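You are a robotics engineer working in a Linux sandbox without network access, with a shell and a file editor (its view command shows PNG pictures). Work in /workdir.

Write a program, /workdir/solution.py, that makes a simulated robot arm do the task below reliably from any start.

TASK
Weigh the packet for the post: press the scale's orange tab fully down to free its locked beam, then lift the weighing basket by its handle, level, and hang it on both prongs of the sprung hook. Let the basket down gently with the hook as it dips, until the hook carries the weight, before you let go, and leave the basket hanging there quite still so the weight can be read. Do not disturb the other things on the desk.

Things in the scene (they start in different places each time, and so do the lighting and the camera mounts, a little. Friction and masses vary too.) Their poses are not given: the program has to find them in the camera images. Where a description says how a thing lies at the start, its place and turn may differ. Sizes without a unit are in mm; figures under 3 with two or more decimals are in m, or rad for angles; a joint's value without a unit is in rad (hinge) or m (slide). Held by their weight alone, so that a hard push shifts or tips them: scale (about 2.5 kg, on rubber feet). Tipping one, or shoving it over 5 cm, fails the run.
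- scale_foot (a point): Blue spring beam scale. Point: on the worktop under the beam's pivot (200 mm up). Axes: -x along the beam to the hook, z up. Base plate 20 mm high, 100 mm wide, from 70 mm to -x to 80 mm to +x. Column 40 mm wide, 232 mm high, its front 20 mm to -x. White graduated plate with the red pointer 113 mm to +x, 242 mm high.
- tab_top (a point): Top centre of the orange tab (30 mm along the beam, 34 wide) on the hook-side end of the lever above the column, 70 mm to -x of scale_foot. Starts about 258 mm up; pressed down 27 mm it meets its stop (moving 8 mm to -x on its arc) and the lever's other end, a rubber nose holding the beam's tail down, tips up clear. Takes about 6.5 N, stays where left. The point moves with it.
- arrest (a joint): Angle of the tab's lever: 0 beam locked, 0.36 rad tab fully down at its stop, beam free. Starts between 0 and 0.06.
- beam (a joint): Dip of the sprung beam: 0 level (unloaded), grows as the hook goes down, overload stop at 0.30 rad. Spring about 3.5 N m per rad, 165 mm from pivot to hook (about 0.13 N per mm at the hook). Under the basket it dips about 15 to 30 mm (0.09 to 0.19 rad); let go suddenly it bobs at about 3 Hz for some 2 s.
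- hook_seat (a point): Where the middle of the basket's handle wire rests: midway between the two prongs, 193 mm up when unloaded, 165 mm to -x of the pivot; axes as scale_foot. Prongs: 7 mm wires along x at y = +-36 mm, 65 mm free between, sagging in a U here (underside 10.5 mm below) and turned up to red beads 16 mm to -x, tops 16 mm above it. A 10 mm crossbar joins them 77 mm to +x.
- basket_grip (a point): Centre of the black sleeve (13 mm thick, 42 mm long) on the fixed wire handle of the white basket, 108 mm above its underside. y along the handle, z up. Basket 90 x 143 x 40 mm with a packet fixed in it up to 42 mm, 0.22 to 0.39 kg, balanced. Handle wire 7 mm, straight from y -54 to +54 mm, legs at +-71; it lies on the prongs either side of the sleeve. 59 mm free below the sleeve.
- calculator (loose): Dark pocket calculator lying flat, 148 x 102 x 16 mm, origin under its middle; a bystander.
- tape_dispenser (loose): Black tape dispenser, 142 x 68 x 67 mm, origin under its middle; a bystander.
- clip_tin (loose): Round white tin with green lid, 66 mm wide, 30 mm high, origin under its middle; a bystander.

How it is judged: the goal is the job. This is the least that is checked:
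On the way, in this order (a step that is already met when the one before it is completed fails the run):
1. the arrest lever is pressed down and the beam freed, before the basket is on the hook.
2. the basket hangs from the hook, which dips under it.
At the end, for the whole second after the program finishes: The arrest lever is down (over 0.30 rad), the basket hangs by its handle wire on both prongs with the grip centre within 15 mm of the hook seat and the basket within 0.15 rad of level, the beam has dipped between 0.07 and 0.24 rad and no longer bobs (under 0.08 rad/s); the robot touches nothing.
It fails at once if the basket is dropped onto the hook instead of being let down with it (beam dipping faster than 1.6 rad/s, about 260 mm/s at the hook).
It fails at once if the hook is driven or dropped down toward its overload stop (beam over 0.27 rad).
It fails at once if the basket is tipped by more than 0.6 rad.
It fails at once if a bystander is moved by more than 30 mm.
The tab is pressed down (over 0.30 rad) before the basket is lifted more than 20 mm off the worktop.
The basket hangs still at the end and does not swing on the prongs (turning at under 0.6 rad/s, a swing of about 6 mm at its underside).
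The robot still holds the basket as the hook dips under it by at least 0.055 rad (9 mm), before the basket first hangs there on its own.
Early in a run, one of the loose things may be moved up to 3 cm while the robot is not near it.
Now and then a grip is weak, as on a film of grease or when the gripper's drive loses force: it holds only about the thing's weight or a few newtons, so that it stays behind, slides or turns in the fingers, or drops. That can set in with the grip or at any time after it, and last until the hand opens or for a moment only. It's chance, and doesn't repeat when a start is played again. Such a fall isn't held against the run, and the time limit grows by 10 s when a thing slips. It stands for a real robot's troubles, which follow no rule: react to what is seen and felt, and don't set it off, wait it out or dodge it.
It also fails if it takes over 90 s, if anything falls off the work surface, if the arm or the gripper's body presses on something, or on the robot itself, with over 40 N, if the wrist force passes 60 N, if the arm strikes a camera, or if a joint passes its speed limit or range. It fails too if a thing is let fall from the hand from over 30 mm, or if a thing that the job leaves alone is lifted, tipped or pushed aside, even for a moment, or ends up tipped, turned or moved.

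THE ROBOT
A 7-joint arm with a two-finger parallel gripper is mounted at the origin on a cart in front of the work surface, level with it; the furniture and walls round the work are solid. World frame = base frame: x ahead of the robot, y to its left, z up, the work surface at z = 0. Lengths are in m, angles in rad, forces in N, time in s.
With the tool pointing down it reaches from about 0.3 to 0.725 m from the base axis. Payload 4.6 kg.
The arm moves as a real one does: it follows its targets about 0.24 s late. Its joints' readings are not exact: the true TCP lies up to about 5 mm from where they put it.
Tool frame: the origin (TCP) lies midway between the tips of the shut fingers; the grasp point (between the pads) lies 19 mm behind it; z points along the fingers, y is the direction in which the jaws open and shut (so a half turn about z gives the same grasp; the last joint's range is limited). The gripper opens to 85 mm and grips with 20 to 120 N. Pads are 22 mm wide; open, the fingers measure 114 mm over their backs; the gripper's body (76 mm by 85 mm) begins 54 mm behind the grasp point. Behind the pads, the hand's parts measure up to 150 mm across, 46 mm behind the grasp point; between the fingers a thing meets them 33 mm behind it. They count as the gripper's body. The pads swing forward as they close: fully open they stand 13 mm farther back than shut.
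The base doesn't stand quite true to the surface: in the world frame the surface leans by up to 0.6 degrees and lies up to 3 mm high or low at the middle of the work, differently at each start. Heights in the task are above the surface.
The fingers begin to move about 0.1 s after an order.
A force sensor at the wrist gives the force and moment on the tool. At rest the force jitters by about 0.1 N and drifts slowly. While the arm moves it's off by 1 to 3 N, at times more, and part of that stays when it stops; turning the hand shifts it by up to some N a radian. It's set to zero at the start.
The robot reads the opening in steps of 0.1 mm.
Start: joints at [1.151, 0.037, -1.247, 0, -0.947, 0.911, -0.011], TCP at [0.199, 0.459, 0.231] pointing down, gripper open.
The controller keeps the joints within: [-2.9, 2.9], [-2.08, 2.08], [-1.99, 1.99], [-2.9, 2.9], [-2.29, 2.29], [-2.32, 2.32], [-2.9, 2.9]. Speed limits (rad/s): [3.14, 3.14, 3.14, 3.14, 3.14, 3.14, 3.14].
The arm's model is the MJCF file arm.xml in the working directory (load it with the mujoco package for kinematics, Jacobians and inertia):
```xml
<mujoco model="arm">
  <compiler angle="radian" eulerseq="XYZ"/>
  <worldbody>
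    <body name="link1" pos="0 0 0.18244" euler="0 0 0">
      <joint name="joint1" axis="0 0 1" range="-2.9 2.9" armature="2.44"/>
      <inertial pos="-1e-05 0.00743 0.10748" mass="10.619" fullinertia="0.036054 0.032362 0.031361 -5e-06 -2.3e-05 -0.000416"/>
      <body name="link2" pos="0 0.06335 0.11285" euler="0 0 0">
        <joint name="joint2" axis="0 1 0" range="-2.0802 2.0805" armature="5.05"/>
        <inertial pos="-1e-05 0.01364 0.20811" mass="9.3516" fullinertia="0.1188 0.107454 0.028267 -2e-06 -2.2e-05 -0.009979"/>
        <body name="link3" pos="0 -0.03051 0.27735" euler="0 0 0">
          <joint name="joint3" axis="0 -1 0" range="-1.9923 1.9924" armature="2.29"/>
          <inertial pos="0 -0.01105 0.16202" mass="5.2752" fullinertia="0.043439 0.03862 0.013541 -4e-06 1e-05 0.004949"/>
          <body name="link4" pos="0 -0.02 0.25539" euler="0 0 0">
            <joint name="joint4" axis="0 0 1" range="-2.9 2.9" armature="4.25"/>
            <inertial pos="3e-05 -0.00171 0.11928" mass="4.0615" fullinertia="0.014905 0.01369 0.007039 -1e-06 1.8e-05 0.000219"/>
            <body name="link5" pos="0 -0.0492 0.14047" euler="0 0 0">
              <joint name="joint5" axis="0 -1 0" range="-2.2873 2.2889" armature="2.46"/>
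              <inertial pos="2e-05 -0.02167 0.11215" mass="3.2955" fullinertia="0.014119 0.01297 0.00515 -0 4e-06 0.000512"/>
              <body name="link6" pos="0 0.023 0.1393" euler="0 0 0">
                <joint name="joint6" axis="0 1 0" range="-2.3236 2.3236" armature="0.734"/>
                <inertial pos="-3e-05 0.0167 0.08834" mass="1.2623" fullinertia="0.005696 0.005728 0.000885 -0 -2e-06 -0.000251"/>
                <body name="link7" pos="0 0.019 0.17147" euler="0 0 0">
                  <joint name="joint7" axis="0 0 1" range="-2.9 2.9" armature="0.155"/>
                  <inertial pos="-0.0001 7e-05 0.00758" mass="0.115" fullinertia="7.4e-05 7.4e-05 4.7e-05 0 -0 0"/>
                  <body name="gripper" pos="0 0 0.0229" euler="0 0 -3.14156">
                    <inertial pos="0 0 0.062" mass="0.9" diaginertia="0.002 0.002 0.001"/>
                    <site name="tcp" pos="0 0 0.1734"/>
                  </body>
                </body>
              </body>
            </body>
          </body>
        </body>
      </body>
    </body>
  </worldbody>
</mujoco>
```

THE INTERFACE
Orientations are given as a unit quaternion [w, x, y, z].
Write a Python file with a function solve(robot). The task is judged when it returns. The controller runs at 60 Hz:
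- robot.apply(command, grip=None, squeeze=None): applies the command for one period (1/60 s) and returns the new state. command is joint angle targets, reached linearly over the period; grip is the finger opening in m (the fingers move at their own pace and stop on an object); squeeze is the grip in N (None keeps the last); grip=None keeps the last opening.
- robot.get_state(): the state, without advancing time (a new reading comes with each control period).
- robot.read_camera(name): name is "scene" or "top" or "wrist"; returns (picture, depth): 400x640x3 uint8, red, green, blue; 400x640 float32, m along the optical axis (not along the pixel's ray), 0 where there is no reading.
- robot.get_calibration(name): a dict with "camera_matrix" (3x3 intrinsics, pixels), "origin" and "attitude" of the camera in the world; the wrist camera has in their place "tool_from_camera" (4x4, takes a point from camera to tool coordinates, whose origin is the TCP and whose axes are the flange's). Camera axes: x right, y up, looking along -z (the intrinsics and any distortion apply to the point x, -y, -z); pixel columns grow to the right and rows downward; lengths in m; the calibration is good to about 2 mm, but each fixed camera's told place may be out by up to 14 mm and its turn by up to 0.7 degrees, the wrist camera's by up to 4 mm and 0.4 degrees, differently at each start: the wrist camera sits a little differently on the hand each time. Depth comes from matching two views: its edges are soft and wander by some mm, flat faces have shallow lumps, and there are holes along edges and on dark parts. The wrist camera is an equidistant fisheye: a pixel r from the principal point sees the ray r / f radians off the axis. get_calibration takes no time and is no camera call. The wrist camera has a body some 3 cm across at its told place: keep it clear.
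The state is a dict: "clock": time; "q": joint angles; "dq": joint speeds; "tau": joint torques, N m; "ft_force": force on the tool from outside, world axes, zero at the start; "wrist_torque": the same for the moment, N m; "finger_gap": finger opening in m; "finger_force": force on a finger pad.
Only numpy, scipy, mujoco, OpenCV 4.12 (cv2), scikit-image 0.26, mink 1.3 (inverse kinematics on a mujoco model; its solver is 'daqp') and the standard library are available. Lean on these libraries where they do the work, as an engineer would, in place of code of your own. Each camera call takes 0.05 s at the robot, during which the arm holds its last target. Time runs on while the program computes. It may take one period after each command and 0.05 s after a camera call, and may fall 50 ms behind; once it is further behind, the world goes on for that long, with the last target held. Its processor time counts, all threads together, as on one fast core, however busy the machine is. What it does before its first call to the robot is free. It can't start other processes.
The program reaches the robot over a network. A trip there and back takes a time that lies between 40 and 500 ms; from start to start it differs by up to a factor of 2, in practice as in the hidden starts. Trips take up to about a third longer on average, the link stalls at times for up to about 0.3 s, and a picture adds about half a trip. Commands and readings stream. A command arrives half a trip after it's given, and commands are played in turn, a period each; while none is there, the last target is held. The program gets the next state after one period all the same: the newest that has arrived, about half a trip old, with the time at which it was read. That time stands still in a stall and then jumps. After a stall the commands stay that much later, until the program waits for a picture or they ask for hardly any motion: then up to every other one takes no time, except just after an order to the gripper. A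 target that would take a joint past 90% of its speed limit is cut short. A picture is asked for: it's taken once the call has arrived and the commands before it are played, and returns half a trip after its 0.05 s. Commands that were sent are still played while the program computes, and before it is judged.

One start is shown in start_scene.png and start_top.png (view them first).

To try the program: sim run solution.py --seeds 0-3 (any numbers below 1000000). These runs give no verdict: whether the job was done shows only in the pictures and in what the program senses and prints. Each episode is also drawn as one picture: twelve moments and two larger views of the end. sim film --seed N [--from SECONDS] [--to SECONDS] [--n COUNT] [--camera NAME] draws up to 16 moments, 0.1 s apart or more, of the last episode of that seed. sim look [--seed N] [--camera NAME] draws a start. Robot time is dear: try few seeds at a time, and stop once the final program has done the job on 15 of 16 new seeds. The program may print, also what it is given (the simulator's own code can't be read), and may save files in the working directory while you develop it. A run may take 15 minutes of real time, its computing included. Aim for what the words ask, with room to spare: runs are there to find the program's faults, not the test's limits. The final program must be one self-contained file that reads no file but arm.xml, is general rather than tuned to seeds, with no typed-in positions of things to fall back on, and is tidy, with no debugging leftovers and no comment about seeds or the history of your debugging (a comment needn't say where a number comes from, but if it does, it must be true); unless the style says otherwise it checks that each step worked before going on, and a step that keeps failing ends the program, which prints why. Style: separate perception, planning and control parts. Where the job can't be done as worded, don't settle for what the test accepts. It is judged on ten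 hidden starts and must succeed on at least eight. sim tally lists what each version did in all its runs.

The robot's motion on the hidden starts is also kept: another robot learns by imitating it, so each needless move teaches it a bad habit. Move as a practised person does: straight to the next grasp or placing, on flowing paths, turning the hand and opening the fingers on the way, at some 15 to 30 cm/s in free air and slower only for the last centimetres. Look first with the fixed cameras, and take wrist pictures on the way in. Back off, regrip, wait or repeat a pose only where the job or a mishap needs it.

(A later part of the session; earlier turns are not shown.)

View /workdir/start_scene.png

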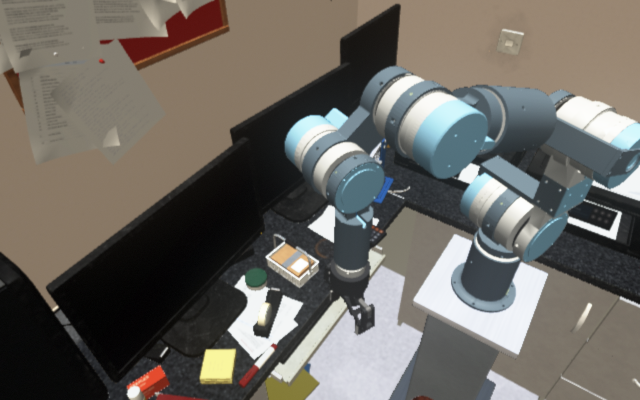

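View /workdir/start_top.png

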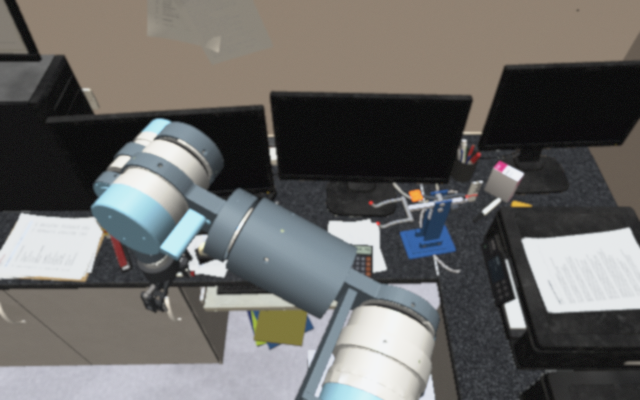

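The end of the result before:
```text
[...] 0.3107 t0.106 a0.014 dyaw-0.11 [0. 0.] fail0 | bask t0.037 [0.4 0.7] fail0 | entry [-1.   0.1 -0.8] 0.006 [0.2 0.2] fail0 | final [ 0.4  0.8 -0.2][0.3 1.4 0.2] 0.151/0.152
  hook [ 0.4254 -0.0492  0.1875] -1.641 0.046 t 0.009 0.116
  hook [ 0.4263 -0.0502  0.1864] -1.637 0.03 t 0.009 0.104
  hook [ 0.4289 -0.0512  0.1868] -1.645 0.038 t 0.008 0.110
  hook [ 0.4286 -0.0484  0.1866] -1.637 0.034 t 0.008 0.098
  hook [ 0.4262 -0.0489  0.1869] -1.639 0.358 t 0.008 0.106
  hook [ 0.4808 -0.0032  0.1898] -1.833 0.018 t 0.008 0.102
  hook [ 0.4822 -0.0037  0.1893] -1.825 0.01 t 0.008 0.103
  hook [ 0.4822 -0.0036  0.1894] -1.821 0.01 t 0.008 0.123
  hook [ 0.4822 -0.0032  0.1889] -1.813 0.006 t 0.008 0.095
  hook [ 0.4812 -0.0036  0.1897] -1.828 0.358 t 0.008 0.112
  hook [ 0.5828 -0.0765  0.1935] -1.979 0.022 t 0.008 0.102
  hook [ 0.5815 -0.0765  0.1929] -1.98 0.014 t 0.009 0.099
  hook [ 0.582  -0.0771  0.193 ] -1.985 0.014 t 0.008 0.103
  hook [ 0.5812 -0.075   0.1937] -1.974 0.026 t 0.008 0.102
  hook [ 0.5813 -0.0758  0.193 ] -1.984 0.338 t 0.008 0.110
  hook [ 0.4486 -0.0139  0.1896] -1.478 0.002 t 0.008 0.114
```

```bash
cd /workdir/dev; cat > t9.py <<'E'
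exec(open('t7.py').read().split("for f in")[0])
import cProfile,pstats
log,pics=pickle.load(open('data/run_0.2867.pkl','rb'))
class R:
    i=0
    def get_state(s): return pics[max(s.i-1,0)][5]
    def get_calibration(s,n): return [p[1] for p in pics if p[0]==n][0]
    def read_camera(s,n): s.i+=1;return pics[s.i-1][2:4]
j=S.Job(R());j.arm.settle=lambda:None;j.find_scale()
def f():
    sc,w=j.look('scene'),j.look_and_calibrate();j.hook,a=S.measure_scale(w,j.hook);j.survey(sc,w)
cProfile.run('f()','/tmp/p');pstats.Stats('/tmp/p').sort_stats('cumtime').print_stats(16)
E
python t9.py | cut -c1-140; cat ../solution.py
```

```text
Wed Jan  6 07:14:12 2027    /tmp/p

         13173 function calls in 0.260 seconds

   Ordered by: cumulative time
   List reduced from 241 to 16 due to restriction <16>

   ncalls  tottime  percall  cumtime  percall filename:lineno(function)
        1    0.000    0.000    0.260    0.260 {built-in method builtins.exec}
        1    0.000    0.000    0.260    0.260 <string>:1(<module>)
        1    0.000    0.000    0.260    0.260 /workdir/dev/t9.py:10(f)
        1    0.000    0.000    0.115    0.115 /workdir/dev/../solution.py:372(measure_scale)
        1    0.000    0.000    0.108    0.108 /workdir/dev/../solution.py:861(survey)
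        1    0.001    0.001    0.106    0.106 /workdir/dev/../solution.py:361(measure_hook)
        3    0.001    0.000    0.085    0.028 /workdir/dev/../solution.py:186(place)
       65    0.083    0.001    0.083    0.001 {matchTemplate}
        2    0.063    0.032    0.083    0.041 /workdir/dev/../solution.py:149(fit)
        1    0.001    0.001    0.063    0.063 /workdir/dev/../solution.py:416(measure_basket)
        1    0.001    0.001    0.051    0.051 /workdir/dev/../solution.py:403(fit_basket)
        1    0.001    0.001    0.035    0.035 /workdir/dev/../solution.py:347(fit_hook)
        1    0.000    0.000    0.030    0.030 /workdir/dev/../solution.py:848(look_and_calibrate)
        2    0.002    0.001    0.021    0.011 /workdir/dev/../solution.py:391(spot_basket)
        2    0.003    0.001    0.019    0.009 /workdir/dev/../solution.py:261(__init__)
        1    0.001    0.001    0.017    0.017 /workdir/dev/../solution.py:292(wrist_mount_error)


"""Weigh the packet: free the scale's beam, then hang the basket on its sprung hook.

Parts: geometry, perception, planning, control, and the job that ties them together.

Frames (4x4, z up):
  hook    origin at the unloaded hook seat, x along the beam towards the column
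  basket  origin at the centre of the sleeve, x along the handle
A hand pose is the vector (x, y, z, yaw, pitch, roll) of the TCP. With zero pitch and roll
the hand points down and yaw is the bearing of its camera side; pitch leans the hand away
from the camera side, roll leans it to the left of it.
"""
from collections import deque, namedtuple
from contextlib import suppress
from itertools import product

import cv2
import mink
import mujoco
import numpy as np
from scipy import ndimage
from scipy.spatial import cKDTree
from scipy.spatial.transform import Rotation

cv2.setNumThreads(1)


class Failure(Exception):
    """The job cannot go on."""


class Mishap(Exception):
    """A step went wrong in a way that another attempt may put right."""


# ======================================================================== geometry

UP = np.array([0.0, 0.0, 1.0])
POINT_DOWN = np.diag([1.0, -1.0, -1.0])

SEAT_HEIGHT = 0.193
BEAM_PIVOT = np.array([0.165, 0.0, 0.007])          # hook frame
LEVER_PIVOT = np.array([0.165, 0.0, 0.0295])        # hook frame
TAB_TOP = np.array([0.095, 0.0, 0.065])             # hook frame, beam locked
LEVER_STOP = 0.36
HOOK_RATE = 130.0                                   # N/m at the seat

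SLEEVE_HEIGHT = 0.108
PACKET_TOP = -0.066                                 # basket frame
PACKET_HALF = np.array([0.055, 0.036])

PAD_FACE_X = 0.0103                                 # tool frame: side of the pads facing the camera
PAD_ROOT_Z = -0.0375                                # tool frame: rear edge of the shut pads
FINGERTIP = np.array([[x, y, 0.0] for x in (-0.011, 0.011) for y in (-0.007, 0.007)])


def frame(position=(0, 0, 0), yaw=0.0):
    c, s = np.cos(yaw), np.sin(yaw)
    T = np.eye(4)
    T[:2, :2] = [[c, -s], [s, c]]
    T[:3, 3] = position
    return T


def moved(T, points):
    return points @ T[:3, :3].T + T[:3, 3]


def local(T, points):
    return (points - T[:3, 3]) @ T[:3, :3]


def heading(T):
    return np.arctan2(T[1, 0], T[0, 0])


def tilt(T):
    return np.arccos(np.clip(T[2, 2], -1, 1))


def wrap(angle):
    return (angle + np.pi) % (2 * np.pi) - np.pi


def levelled(T):
    return frame(T[:3, 3], heading(T))


def facing(basket, yaw):
    """The basket's frame, or its half turn, whichever has its x nearer to the bearing yaw."""
    return basket if np.cos(heading(basket) - yaw) >= 0 else basket @ frame(yaw=np.pi)


def dipped(point, pivot, angle):
    """A point of the beam or the lever (hook frame) once its hook-side end is down by angle."""
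    return pivot + Rotation.from_rotvec([0, -angle, 0]).apply(point - pivot)


def hand_rotation(poses):
    return Rotation.from_euler("ZXY", poses[..., [3, 5, 4]] * [1, -1, -1]).as_matrix() @ POINT_DOWN


def hand_frame(pose):
    T = frame(pose[:3])
    T[:3, :3] = hand_rotation(pose)
    return T


def hand_pose(T, near_yaw):
    yaw, roll, pitch = Rotation.from_matrix(T[:3, :3] @ POINT_DOWN).as_euler("ZXY")
    return np.r_[T[:3, 3], near_yaw + wrap(yaw - near_yaw), -pitch, -roll]


def shifted(pose, offset):
    return pose + np.r_[offset, 0, 0, 0]


def backed_off(pose, distance):
    return shifted(pose, -distance * hand_rotation(pose)[:, 2])


# ====================================================================== perception

class Shape:
    """A thing's visible surface as a union of small spheres, for fitting to depth points."""

    def __init__(self, *parts):
        self.spheres = np.vstack(parts)
        self.tree = cKDTree(self.spheres[:, :3])
        self.low = self.spheres[:, :3].min(0)
        self.high = self.spheres[:, :3].max(0)

    @staticmethod
    def wire(corners, radius):
        corners = np.array(corners) / 1000
        runs = [np.linspace(a, b, int(np.linalg.norm(b - a) / 0.0005) + 2)
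                for a, b in zip(corners, corners[1:])]
        centres = np.vstack(runs)
        return np.c_[centres, np.full(len(centres), radius / 1000)]

    @staticmethod
    def plate(half, top, radius=0.003):
        x, y = (np.arange(-h + radius, h - radius + 1e-6, 0.001) for h in half)
        return np.array([[a, b, top - radius, radius] for a in x for b in y])

    def around(self, T, points, margin):
        p = local(T, points)
        return np.all((p > self.low - margin) & (p < self.high + margin), axis=1)

    def fit(self, T, points, eye):
        """Robust ICP from the guess T. Returns the frame and the points that lie on the shape.

        The coarse stages fit the spheres' centres to points pushed a wire's radius
        along their rays, so that a point cannot settle on a wire's hidden side.
        """
        rays = (points - eye) / np.linalg.norm(points - eye, axis=1, keepdims=True)
        damping = np.diag([1, 1, 1, 0.005, 0.005, 0.005])
        for gate, coarse in ((0.02, True), (0.01, True), (0.006, True), (0.003, False), (0.0025, False)):
            for _ in range(8):
                p = local(T, points + 0.003 * coarse * rays)
                distance, index = self.tree.query(p, distance_upper_bound=gate + 0.007)
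                found = np.isfinite(distance)
                p, distance, spheres = p[found], distance[found], self.spheres[index[found]]
                normal = (p - spheres[:, :3]) / (distance[:, None] + 1e-9)
                error = distance if coarse else distance - spheres[:, 3]
                seen = np.sum(normal * (rays[found] @ T[:3, :3]), axis=1) < -0.2
                weight = np.clip(1 - (error / gate) ** 2, 0, 1) ** 2 * (seen | coarse)
                J = np.c_[normal, np.cross(p, normal)]
                step = np.linalg.solve(J.T @ (J * weight[:, None]) + damping, J.T @ (weight * error))
                update = frame(step[:3])
                update[:3, :3] = Rotation.from_rotvec(step[3:]).as_matrix()
                T = T @ update
                if np.linalg.norm(step[:3]) + 0.05 * np.linalg.norm(step[3:]) < 0.04 * gate:
                    break
        return T, p[seen & (np.abs(error) < 0.002)]


class Outline:
    """A thing seen from above, as templates at several turns. weight(xy) is positive on the thing."""

    def __init__(self, weight, cell, reach, yaws):
        self.cell, self.size, self.yaws = cell, round(reach / cell), yaws
        xy = np.dstack(np.mgrid[-self.size:self.size + 1, -self.size:self.size + 1]) * cell
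        templates = [weight(xy @ frame(yaw=yaw)[:2, :2]) for yaw in yaws]
        self.templates = [(template / template.clip(0).sum()).astype(np.float32) for template in templates]

    def place(self, xy, low, high):
        """The best match with its origin between two corners: the share of it that is covered, and its frame."""
        shape = np.rint((high - low) / self.cell).astype(int) + 2 * self.size + 1
        cells = np.rint((xy - low) / self.cell).astype(int) + self.size
        cells = cells[np.all((cells >= 0) & (cells < shape), axis=1)]
        grid = np.zeros(shape, np.float32)
        grid[cells[:, 0], cells[:, 1]] = 1
        scores = np.array([cv2.matchTemplate(grid, template, cv2.TM_CCORR) for template in self.templates])
        turn, *cell = np.unravel_index(np.argmax(scores), scores.shape)
        return scores.max(), frame([*(low + np.array(cell) * self.cell), 0], self.yaws[turn])


PRONG_PROFILE = [(-16, 11.5), (-11, 2), (-6, -4.5), (-2, -7), (2, -7), (8, -4.5), (20, 2),
                 (38, 7), (77, 7)]
ARCH_PROFILE = [(71, -68), (71, -17), (66, -5), (54, 0)]

HOOK = Shape(
    *(Shape.wire([(x, y, z) for x, z in PRONG_PROFILE], 3.5) for y in (-36, 36)),
    Shape.wire([(77, -36, 7), (77, 36, 7)], 5))

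BASKET = Shape(
    *(Shape.wire([(side * x, 0, z) for x, z in ARCH_PROFILE + [(21, 0)]], 3.5) for side in (-1, 1)),
    Shape.wire([(-20, 0, 0), (20, 0, 0)], 6.5),
    Shape.wire([(x * 66.5, y * 42.5, -70) for x, y in ((1, 1), (1, -1), (-1, -1), (-1, 1), (1, 1))], 2.5),
    Shape.plate(PACKET_HALF, PACKET_TOP))

ORANGE = (6, 120, 130), (28, 255, 255)              # HSV bounds
BLUE = (95, 100, 30), (125, 255, 255)
TAN = (9, 55, 100), (26, 190, 255)


def hook_weight(xy):
    return np.exp(-(cKDTree(HOOK.spheres[:, :2]).query(xy)[0] / 0.004) ** 2)


def packet_weight(xy):
    outside = np.max(np.abs(xy) - PACKET_HALF, axis=-1)
    return np.clip(-outside / 0.005, -1, 1) * (outside < 0.025)


HOOK_OUTLINE = Outline(hook_weight, 0.003, 0.1, np.arange(-0.4, 0.41, 0.05))
PACKET_OUTLINE = Outline(packet_weight, 0.005, 0.1, np.arange(0, np.pi, np.pi / 24))


class Camera:
    """A camera's rays and mount. The mount is in the world, or in the tool for the wrist camera."""

    def __init__(self, calibration):
        self.K = calibration["camera_matrix"]
        self.on_hand = "tool_from_camera" in calibration
        v, u = np.mgrid[:400, :640]
        x, y = (u - self.K[0, 2]) / self.K[0, 0], (v - self.K[1, 2]) / self.K[1, 1]
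        if self.on_hand:
            self.mount = np.array(calibration["tool_from_camera"], float)
            angle = np.hypot(x, y) + 1e-9
            x, y = x * np.tan(angle) / angle, y * np.tan(angle) / angle
        else:
            self.mount = frame(calibration["origin"])
            self.mount[:3, :3] = Rotation.from_quat(calibration["attitude"], scalar_first=True).as_matrix()
        self.rays = np.dstack([x, -y, -np.ones_like(x)]).astype(np.float32)

    def cloud(self, depth, T):
        return cv2.transform(self.rays * depth[..., None], T[:3])

    def fisheye_pixels(self, tool_points):
        p = local(self.mount, tool_points)
        r = np.hypot(p[..., 0], p[..., 1])
        scale = np.arctan2(r, -p[..., 2]) / r
        return ((self.K[0, 2] + self.K[0, 0] * scale * p[..., 0]).astype(np.float32),
                (self.K[1, 2] - self.K[1, 1] * scale * p[..., 1]).astype(np.float32))


class View:
    """One picture as coloured world points, without the hand's own if it is a wrist picture."""

    def __init__(self, camera, picture, depth, hand):
        T = hand @ camera.mount if camera.on_hand else camera.mount
        self.eye = T[:3, 3]
        self.hand = hand
        self.points = camera.cloud(depth, T)
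        self.hsv = cv2.cvtColor(picture, cv2.COLOR_RGB2HSV)
        self.z = self.points[..., 2]
        self.valid = depth > 0
        kernel = np.ones((3, 3), np.uint8)
        spread = cv2.dilate(depth, kernel) - cv2.erode(np.where(self.valid, depth, np.float32(9)), kernel)
        self.smooth = spread < 0.003 + 0.025 * depth
        if camera.on_hand:
            tool = camera.cloud(depth, camera.mount)
            fingers = cv2.inRange(tool, (-0.018, -0.06, -0.2), (0.018, 0.06, 0.008))
            body = cv2.inRange(tool, (-0.045, -0.08, -0.2), (0.04, 0.08, -0.04))
            self.valid &= (fingers | body) == 0

    def coloured(self, low, high):
        return self.valid & (cv2.inRange(self.hsv, low, high) > 0)

    def near(self, centre, radius, low, high):
        """Mask of the box reaching radius around centre, between two heights."""
        x, y = float(centre[0]), float(centre[1])
        box = cv2.inRange(self.points, (x - radius, y - radius, float(low)), (x + radius, y + radius, float(high)))
        return self.valid & (box > 0)


def thinned(points, count):
    return points[::max(1, len(points) // count)].astype(float)


def wrist_mount_error(camera, picture, depth):
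    """Where the shut pads appear in the tool frame, less where they really are."""
    tool = camera.cloud(depth, camera.mount)
    face = (cv2.inRange(tool, (-0.005, -0.005, -0.030), (0.025, 0.005, -0.012)) > 0) & (depth > 0)
    if face.sum() < 50:
        raise Mishap("the finger pads are not in the wrist picture")
    x = float(np.median(tool[face][:, 0]))
    y, z = np.arange(-0.02, 0.02, 0.0002), np.arange(-0.05, -0.012, 0.0002)
    grid = np.dstack([np.full((len(z), len(y)), x), *np.meshgrid(y, z)])
    grey = cv2.remap(picture.mean(2, dtype=np.float32), *camera.fisheye_pixels(grid), cv2.INTER_LINEAR)

    # Across the fingers: two light pads with a dark seam between them.
    across = grey[z > -0.028].mean(0)
    centres = y[np.abs(y) < 0.008]
    off = np.abs(y - centres[:, None])
    pads, seam = (off > 0.0016) & (off < 0.006), off < 0.0013
    best = np.argmax(pads @ across / pads.sum(1) - seam @ across / seam.sum(1))

    # Along them: the pads' sides end where their lit rear faces begin.
    along = grey[:, (off[best] > 0.002) & (off[best] < 0.0045)].mean(1)
    edge = ndimage.gaussian_filter1d(along, 2, order=1)
    root = z[np.argmin(np.where(np.abs(z - PAD_ROOT_Z) < 0.007, edge, np.inf))]
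    return np.array([x - PAD_FACE_X, centres[best], root - PAD_ROOT_Z])


def find_tab(view):
    """The points of the largest orange patch at the tab's height within the arm's reach."""
    mask = view.coloured(*ORANGE) & view.near((0, 0), 0.75, 0.21, 0.30)
    count, labels, stats, _ = cv2.connectedComponentsWithStats(mask.astype(np.uint8))
    if count < 2 or stats[1:, cv2.CC_STAT_AREA].max() < 15:
        raise Mishap("the orange tab is not in sight")
    return view.points[labels == 1 + np.argmax(stats[1:, cv2.CC_STAT_AREA])].astype(float)


def hook_from_tab(tab, yaw):
    return frame([tab[0], tab[1], SEAT_HEIGHT + TAB_TOP[2]], yaw) @ frame(-TAB_TOP)
< truncated lines 354-824 >
...           raise Mishap("the hand did not reach its pose")

    def picture(self, name):
        picture, depth = self.robot.read_camera(name)
        self.note(self.robot.get_state())
        return picture, depth


# ============================================================================= job

ATTEMPTS = 4
APPROACH_GAP = 0.045
HOOK_GAP = 0.028                    # opening between the prongs
SQUEEZE = 50.0
HELD_GAP = (0.009, 0.017)


class Job:
    def __init__(self, robot):
        self.arm = Arm(robot, Kinematics())
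        self.cameras = {name: Camera(robot.get_calibration(name)) for name in ("top", "scene", "wrist")}
        self.top_cloud = self.spotted = None    # from the first look
        self.room = self.near_hook = None       # obstacles: from all cameras, from the wrist's alone
        self.hook = self.basket = self.hold = None
        self.empty_force = None                 # the sensor's reading without the basket
        self.trail = []                         # the hand's poses since it took the basket

    def say(self, text):
        print(f"{self.arm.state['clock']:5.1f} s  {text}")

    def run(self):
        self.insist("finding the scale", self.find_scale, self.find_scale)
        self.insist("freeing the beam", self.free_beam, self.free_beam)
        self.insist("hanging the basket", self.weigh, self.weigh_again)

    def insist(self, name, first, again):
        for step in [first] + [again] * (ATTEMPTS - 1):
            try:
                return step()
            except Mishap as mishap:
                self.say(f"{name}: {mishap}")
        raise Failure(f"{name} failed {ATTEMPTS} times")

    # ---- looking

    def look(self, name):
        if name == "wrist":
            self.arm.settle()
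        return View(self.cameras[name], *self.arm.picture(name), self.arm.hand)

    def look_and_calibrate(self):
        """A wrist view with the fingers shut, the camera's mount corrected by where they show."""
        camera = self.cameras["wrist"]
        self.arm.settle()
        picture, depth = self.arm.picture("wrist")
        camera.mount[:3, 3] -= wrist_mount_error(camera, picture, depth)
        return View(camera, picture, depth, self.arm.hand)

    def find_scale(self):
        view = self.look("top")
        self.hook = self.spotted = spot_scale(view)
        self.top_cloud = without_scale(standing_points(view, self.arm.links), self.hook)

    def survey(self, scene, wrist):
        """Find the basket and map the obstacles, with the fixed cameras' clouds shifted onto the wrist's."""
        seen = spot_basket(scene)
        self.basket = frame([*seen[:2, 3], SLEEVE_HEIGHT], heading(seen))
        with suppress(Mishap):                  # the basket may lie outside the wrist picture
            close = measure_basket(wrist)
            if np.linalg.norm(close[:3, 3] - seen[:3, 3]) < 0.05 and abs(close[:3, 0] @ seen[:3, 0]) > 0.96:
                self.basket = levelled(close)
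        top_shift = moved(self.hook, TAB_TOP) - moved(self.spotted, TAB_TOP)
        clouds = [standing_points(wrist, []), self.top_cloud + top_shift,
                  standing_points(scene, self.arm.links) + self.basket[:3, 3] - seen[:3, 3]]
        clouds = [without_basket(without_scale(cloud, self.hook), self.basket) for cloud in clouds]
        self.room = Obstacles(solid(np.vstack(clouds), 0.035))
        self.near_hook = Obstacles(solid(clouds[0], 0.01))

    # ---- the tab

    def free_beam(self):
        self.arm.grip(0.0, SQUEEZE)
        lookout = plan_tab_lookout(self.hook, Obstacles(solid(self.top_cloud, 0.035)))
        self.arm.follow([Leg(lookout, FREE_SPEED)], rounding=0.6, limit=40.0)
        scene, wrist = self.look("scene"), self.look_and_calibrate()
        self.hook, angle = measure_scale(wrist, self.hook)
        self.survey(scene, wrist)
        self.say(f"hook at {self.hook[:3, 3].round(3)}, turned {heading(self.hook):.2f}, lever at {angle:.2f} rad")
        self.press_tab(angle)

    def press_tab(self, start_angle):
        """Push the tab down along its arc, the last millimetres slowly, until its stop is felt."""
        arm = self.arm
        arc = [press_pose(self.hook, angle, arm.pose[3:]) for angle in np.linspace(start_angle, LEVER_STOP, 6)]
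        rest, bottom = arm.force(3)[2], arc[-1][2]
        arm.follow([Leg(shifted(arc[0], 0.008 * UP), 0.15), *(Leg(pose, 0.04) for pose in arc[:-1]),
                    Leg(shifted(arc[-1], 0.001 * UP), 0.04)], rounding=0.3, limit=35.0)
        if not arm.feel_down(bottom - 0.007,
                             lambda: arm.force(2)[2] - rest > 12.0 and arm.hand[2, 3] < bottom + 0.0045):
            raise Mishap("the tab's stop was not felt")
        self.say(f"tab pressed to its stop, felt {(bottom - arm.hand[2, 3]) * 1000:+.1f} mm past the place seen")

    # ---- the basket

    def weigh(self):
        off_tab = shifted(self.arm.pose, 0.025 * UP)
        self.hold = plan_hold(self.basket, self.hook, off_tab[3], self.room)
        planned_for = self.basket
        self.look_at_basket([Leg(off_tab, 0.12)])
        if np.linalg.norm((self.basket - planned_for)[:2, 3]) < 0.02:
            self.take_basket([])
        else:
            self.replan_and_take_basket()
        self.hang_from_desk()

    def weigh_again(self):
        """Go on from wherever a mishap has left the basket: in the hand, on the desk or on the hook."""
        if self.trail:
            self.put_back()
        self.find_basket_again()
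        if tilt(self.basket) > 0.6:
            raise Failure("the basket has tipped over")
        if np.all(np.abs(local(self.hook, self.basket[:3, 3])) < [0.08, 0.04, 0.05]):
            self.hang_afresh()
        else:
            self.replan_and_take_basket()
            self.hang_from_desk()

    def replan_and_take_basket(self):
        """Take the basket from a new place, with one more look if that is far from the last."""
        arm = self.arm
        self.hold = plan_hold(self.basket, self.hook, arm.pose[3], self.room)
        above = backed_off(grasp_pose(self.basket, self.hold), 0.055)
        arm.grip(APPROACH_GAP)
        if np.abs(above - arm.pose)[3:].max() > 0.5 or np.linalg.norm((above - arm.pose)[:2]) > 0.08:
            self.look_at_basket([])
            self.take_basket([])
        else:
            self.take_basket(plan_reach(arm.pose, above, self.hook, self.room))

    def look_at_basket(self, legs):
        """Go on from the legs to just above the sleeve, opening the fingers on the way, and measure."""
        arm = self.arm
        leaving = arm.pose
        lookout = backed_off(grasp_pose(self.basket, self.hold), 0.07)
        legs = legs + plan_reach(legs[-1].pose if legs else leaving, lookout, self.hook, self.room)

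        def open_when_away():
            if np.linalg.norm((arm.pose - leaving)[:3]) > 0.04:
                arm.grip(APPROACH_GAP)

        arm.follow(legs, stop=open_when_away, limit=40.0)
        self.basket = measure_basket(self.look("wrist"))

    def find_basket_again(self):
        arm = self.arm
        at_hook = np.linalg.norm(arm.pose[:2] - self.hook[:2, 3]) < 0.06
        arm.grip(HOOK_GAP if at_hook else APPROACH_GAP)
        arm.wait(1.0, lambda: arm.gap > HOOK_GAP - 0.004)
        rise = (self.hook[2, 3] + 0.05 if at_hook else SLEEVE_HEIGHT + 0.06) - arm.pose[2]
        if rise > 0.01:
            arm.follow([Leg(backed_off(arm.pose, rise), 0.15)], rounding=0.35)
        try:
            self.basket, _ = self.watch_until_still(measure_basket)
        except Mishap:
            self.basket = spot_basket(self.look("scene"))
            self.hold = plan_hold(self.basket, self.hook, arm.pose[3], self.room)
            self.look_at_basket([])

    def watch_until_still(self, measure):
        """The basket's frame and the last view of it, once two wrist pictures in a row agree."""
        before = measure(self.look("wrist"))
        deadline = self.arm.state["clock"] + 8.0
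        while self.arm.state["clock"] < deadline:
            view = self.look("wrist")
            basket = facing(measure(view), heading(before))
            change = basket - before
            if np.linalg.norm(change[:3, 2]) < 0.012 and abs(change[2, 3]) < 0.0007:
                return basket, view
            before = basket
        raise Mishap("the basket does not come to rest")

    def take_basket(self, legs):
        arm = self.arm
        grasp = grasp_pose(self.basket, self.hold)
        self.say(f"basket at {self.basket[:3, 3].round(3)}, hand turned and leaning {grasp[3:].round(2)}")
        arm.forget_readings()
        arm.follow(legs + [Leg(backed_off(grasp, 0.035), 0.15), Leg(grasp, 0.09)], rounding=0.35)
        arm.grip(0.0, SQUEEZE)
        arm.wait(1.5, lambda: arm.gap < 0.021)
        self.empty_force = arm.quiet_force()
        arm.wait(0.6, lambda: not self.grip_is_weak())
        if self.grip_is_weak() or not HELD_GAP[0] < arm.gap < HELD_GAP[1]:
            raise Mishap("the fingers have no firm hold on the sleeve")
        self.trail = [grasp]

    def grip_is_weak(self, count=1):
        """Whether the pads' force is well short of the squeeze in each of the latest readings."""
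        return all(state["finger_force"] < 0.7 * SQUEEZE for state in self.arm.latest(count))

    def keep_track(self):
        """Note where the basket has been carried, and that it is still between the fingers."""
        self.trail.append(self.arm.pose)
        if self.arm.gap < HELD_GAP[0]:
            self.trail = []
            self.arm.pose = self.arm.target
            raise Mishap("the basket slipped out of the fingers")

    def put_back(self):
        """Take the basket back the way it came and set it down by feel."""
        arm, trail, self.trail = self.arm, self.trail, []
        origin = trail[0]
        height = min(0.025, max(pose[2] for pose in trail) - origin[2])
        way = [pose for pose in trail[::-12] if np.linalg.norm((pose - origin)[:3]) > 0.04]

        def lost():
            return arm.gap < HELD_GAP[0]

        legs = [Leg(pose, 0.18 if np.linalg.norm(pose[:2] - self.hook[:2, 3]) > 0.05 else 0.07)
                for pose in way + [shifted(origin, height * UP)]]
        if arm.follow(legs, stop=lost, limit=30.0):
            arm.feel_down(origin[2] + 0.001, lambda: lost() or (arm.force(3) - self.empty_force)[2] > 2.0)

    def hang_from_desk(self):
        arm, hold = self.arm, self.hold
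        entry = plan_threading(self.hook, hold, self.near_hook).entry
        legs = plan_carry(self.basket, self.hook, hold, entry, self.room)
        if not arm.follow(legs, rounding=0.6, stop=lambda: self.keep_track() or self.grip_is_weak(12)):
            raise Mishap("the grip has gone weak")

        view = self.look("wrist")
        self.keep_track()
        expected = view.hand @ np.linalg.inv(hold.hand)
        basket = fit_basket(view, expected)
        slide = np.linalg.norm((basket - expected)[:3, 3])
        turn = tilt(np.linalg.inv(expected) @ basket)
        self.say(f"before the hook, the basket is {slide * 1000:.1f} mm and {turn:.2f} rad off its place in the hand")
        if slide > 0.008 or turn > 0.12 or self.grip_is_weak():
            raise Mishap("the basket is not held firmly")
        self.hold = hold._replace(hand=np.linalg.inv(basket) @ view.hand)
        self.hook = measure_hook(view, self.hook)

        way = plan_threading(self.hook, self.hold, self.near_hook)
        if way.clearance < -0.004:
            self.put_back()
            self.find_basket_again()
            raise Failure("the hook stands so close to the furniture that the basket cannot get onto it")
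        self.let_down([Leg(way.at_beads, 0.15), Leg(way.over_seat, 0.1)], way.side)
        self.let_go()

    def hang_afresh(self):
        """The basket has come to rest on the hook, but not as it should: lift it and let it down."""
        self.hold = self.hold._replace(grasp_yaw=self.hold.hang_yaw)
        self.take_basket([])
        way = plan_threading(self.hook, self.hold, self.near_hook)
        lifted = shifted(self.arm.pose, (way.over_seat[2] - self.arm.pose[2]) * UP)
        self.let_down([Leg(lifted, 0.06), Leg(way.over_seat, 0.06)], way.side)
        self.let_go()

    def let_down(self, legs, side):
        """Follow the legs to above the seat, then sink with the hook until it carries the weight."""
        arm, hook, hold = self.arm, self.hook, self.hold
        dip, speed, estimates = -0.014, 0.0, deque(maxlen=18)
        level = hang_pose(hook, hold, [0, side, 0])
        arm.follow(legs + [Leg(shifted(level, -dip * UP), 0.07)], rounding=0.35, stop=self.keep_track, limit=12.0)
        for _ in range(round(6.0 / PERIOD)):
            felt_dip = level[2] - arm.hand[2, 3]
            in_hand = (self.empty_force - arm.state["ft_force"])[2]
            estimates.append(felt_dip + in_hand / HOOK_RATE)
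            balance = np.mean(estimates)
            if dip > -0.008 and abs(balance - felt_dip) < 0.001 and abs(balance - dip) < 0.0006:
                self.say(f"the hook carries the basket, {dip * 1000:.1f} mm down")
                return
            speed += 0.2 * (np.clip(4 * (min(balance, 0.038) - dip), -0.015, 0.03) - speed)
            dip += speed * PERIOD
            arm.step(hang_pose(hook, hold, seat_at(dip, side) if dip > 0 else [0, side, -dip]))
            self.keep_track()
        raise Mishap("the hook did not take the weight")

    def let_go(self):
        """Ease the fingers open, draw them out, and see that the basket hangs right and still."""
        arm = self.arm
        expected = arm.hand @ np.linalg.inv(self.hold.hand)
        self.trail = []
        for opening in np.linspace(arm.gap, arm.gap + 0.004, 15):
            arm.grip(opening)
            arm.step(arm.pose)
        arm.grip(HOOK_GAP)
        if not arm.wait(1.5, lambda: arm.gap > HELD_GAP[1]):
            raise Mishap("the fingers did not open")
        arm.follow([Leg(backed_off(arm.pose, 0.03), 0.1), Leg(backed_off(arm.pose, 0.075), 0.18)], rounding=0.35)

        basket, view = self.watch_until_still(lambda view: fit_basket(view, expected))
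        dip = -local(self.hook, basket[:3, 3])[2]
        loaded = self.hook @ frame(seat_at(dip, 0))
        loaded[:3, :3] = loaded[:3, :3] @ Rotation.from_rotvec([0, -dip / BEAM_PIVOT[0], 0]).as_matrix()
        with suppress(Mishap):                  # the fingers may hide the prongs
            loaded = fit_hook(view, loaded, basket)
        off_seat = np.linalg.norm((basket - loaded)[:3, 3])
        self.say(f"the basket hangs still, {off_seat * 1000:.1f} mm off the seat and {tilt(basket):.3f} rad off level,"
                 f" {dip * 1000:.1f} mm down with the beam at {tilt(loaded):.2f} rad")
        if off_seat > 0.012 or tilt(basket) > 0.12 or not 0.011 < dip < 0.04:
            raise Mishap("the basket does not hang right")


def solve(robot):
    job = Job(robot)
    try:
        job.run()
    except Failure as failure:
        job.say(f"stopped: {failure}")
```

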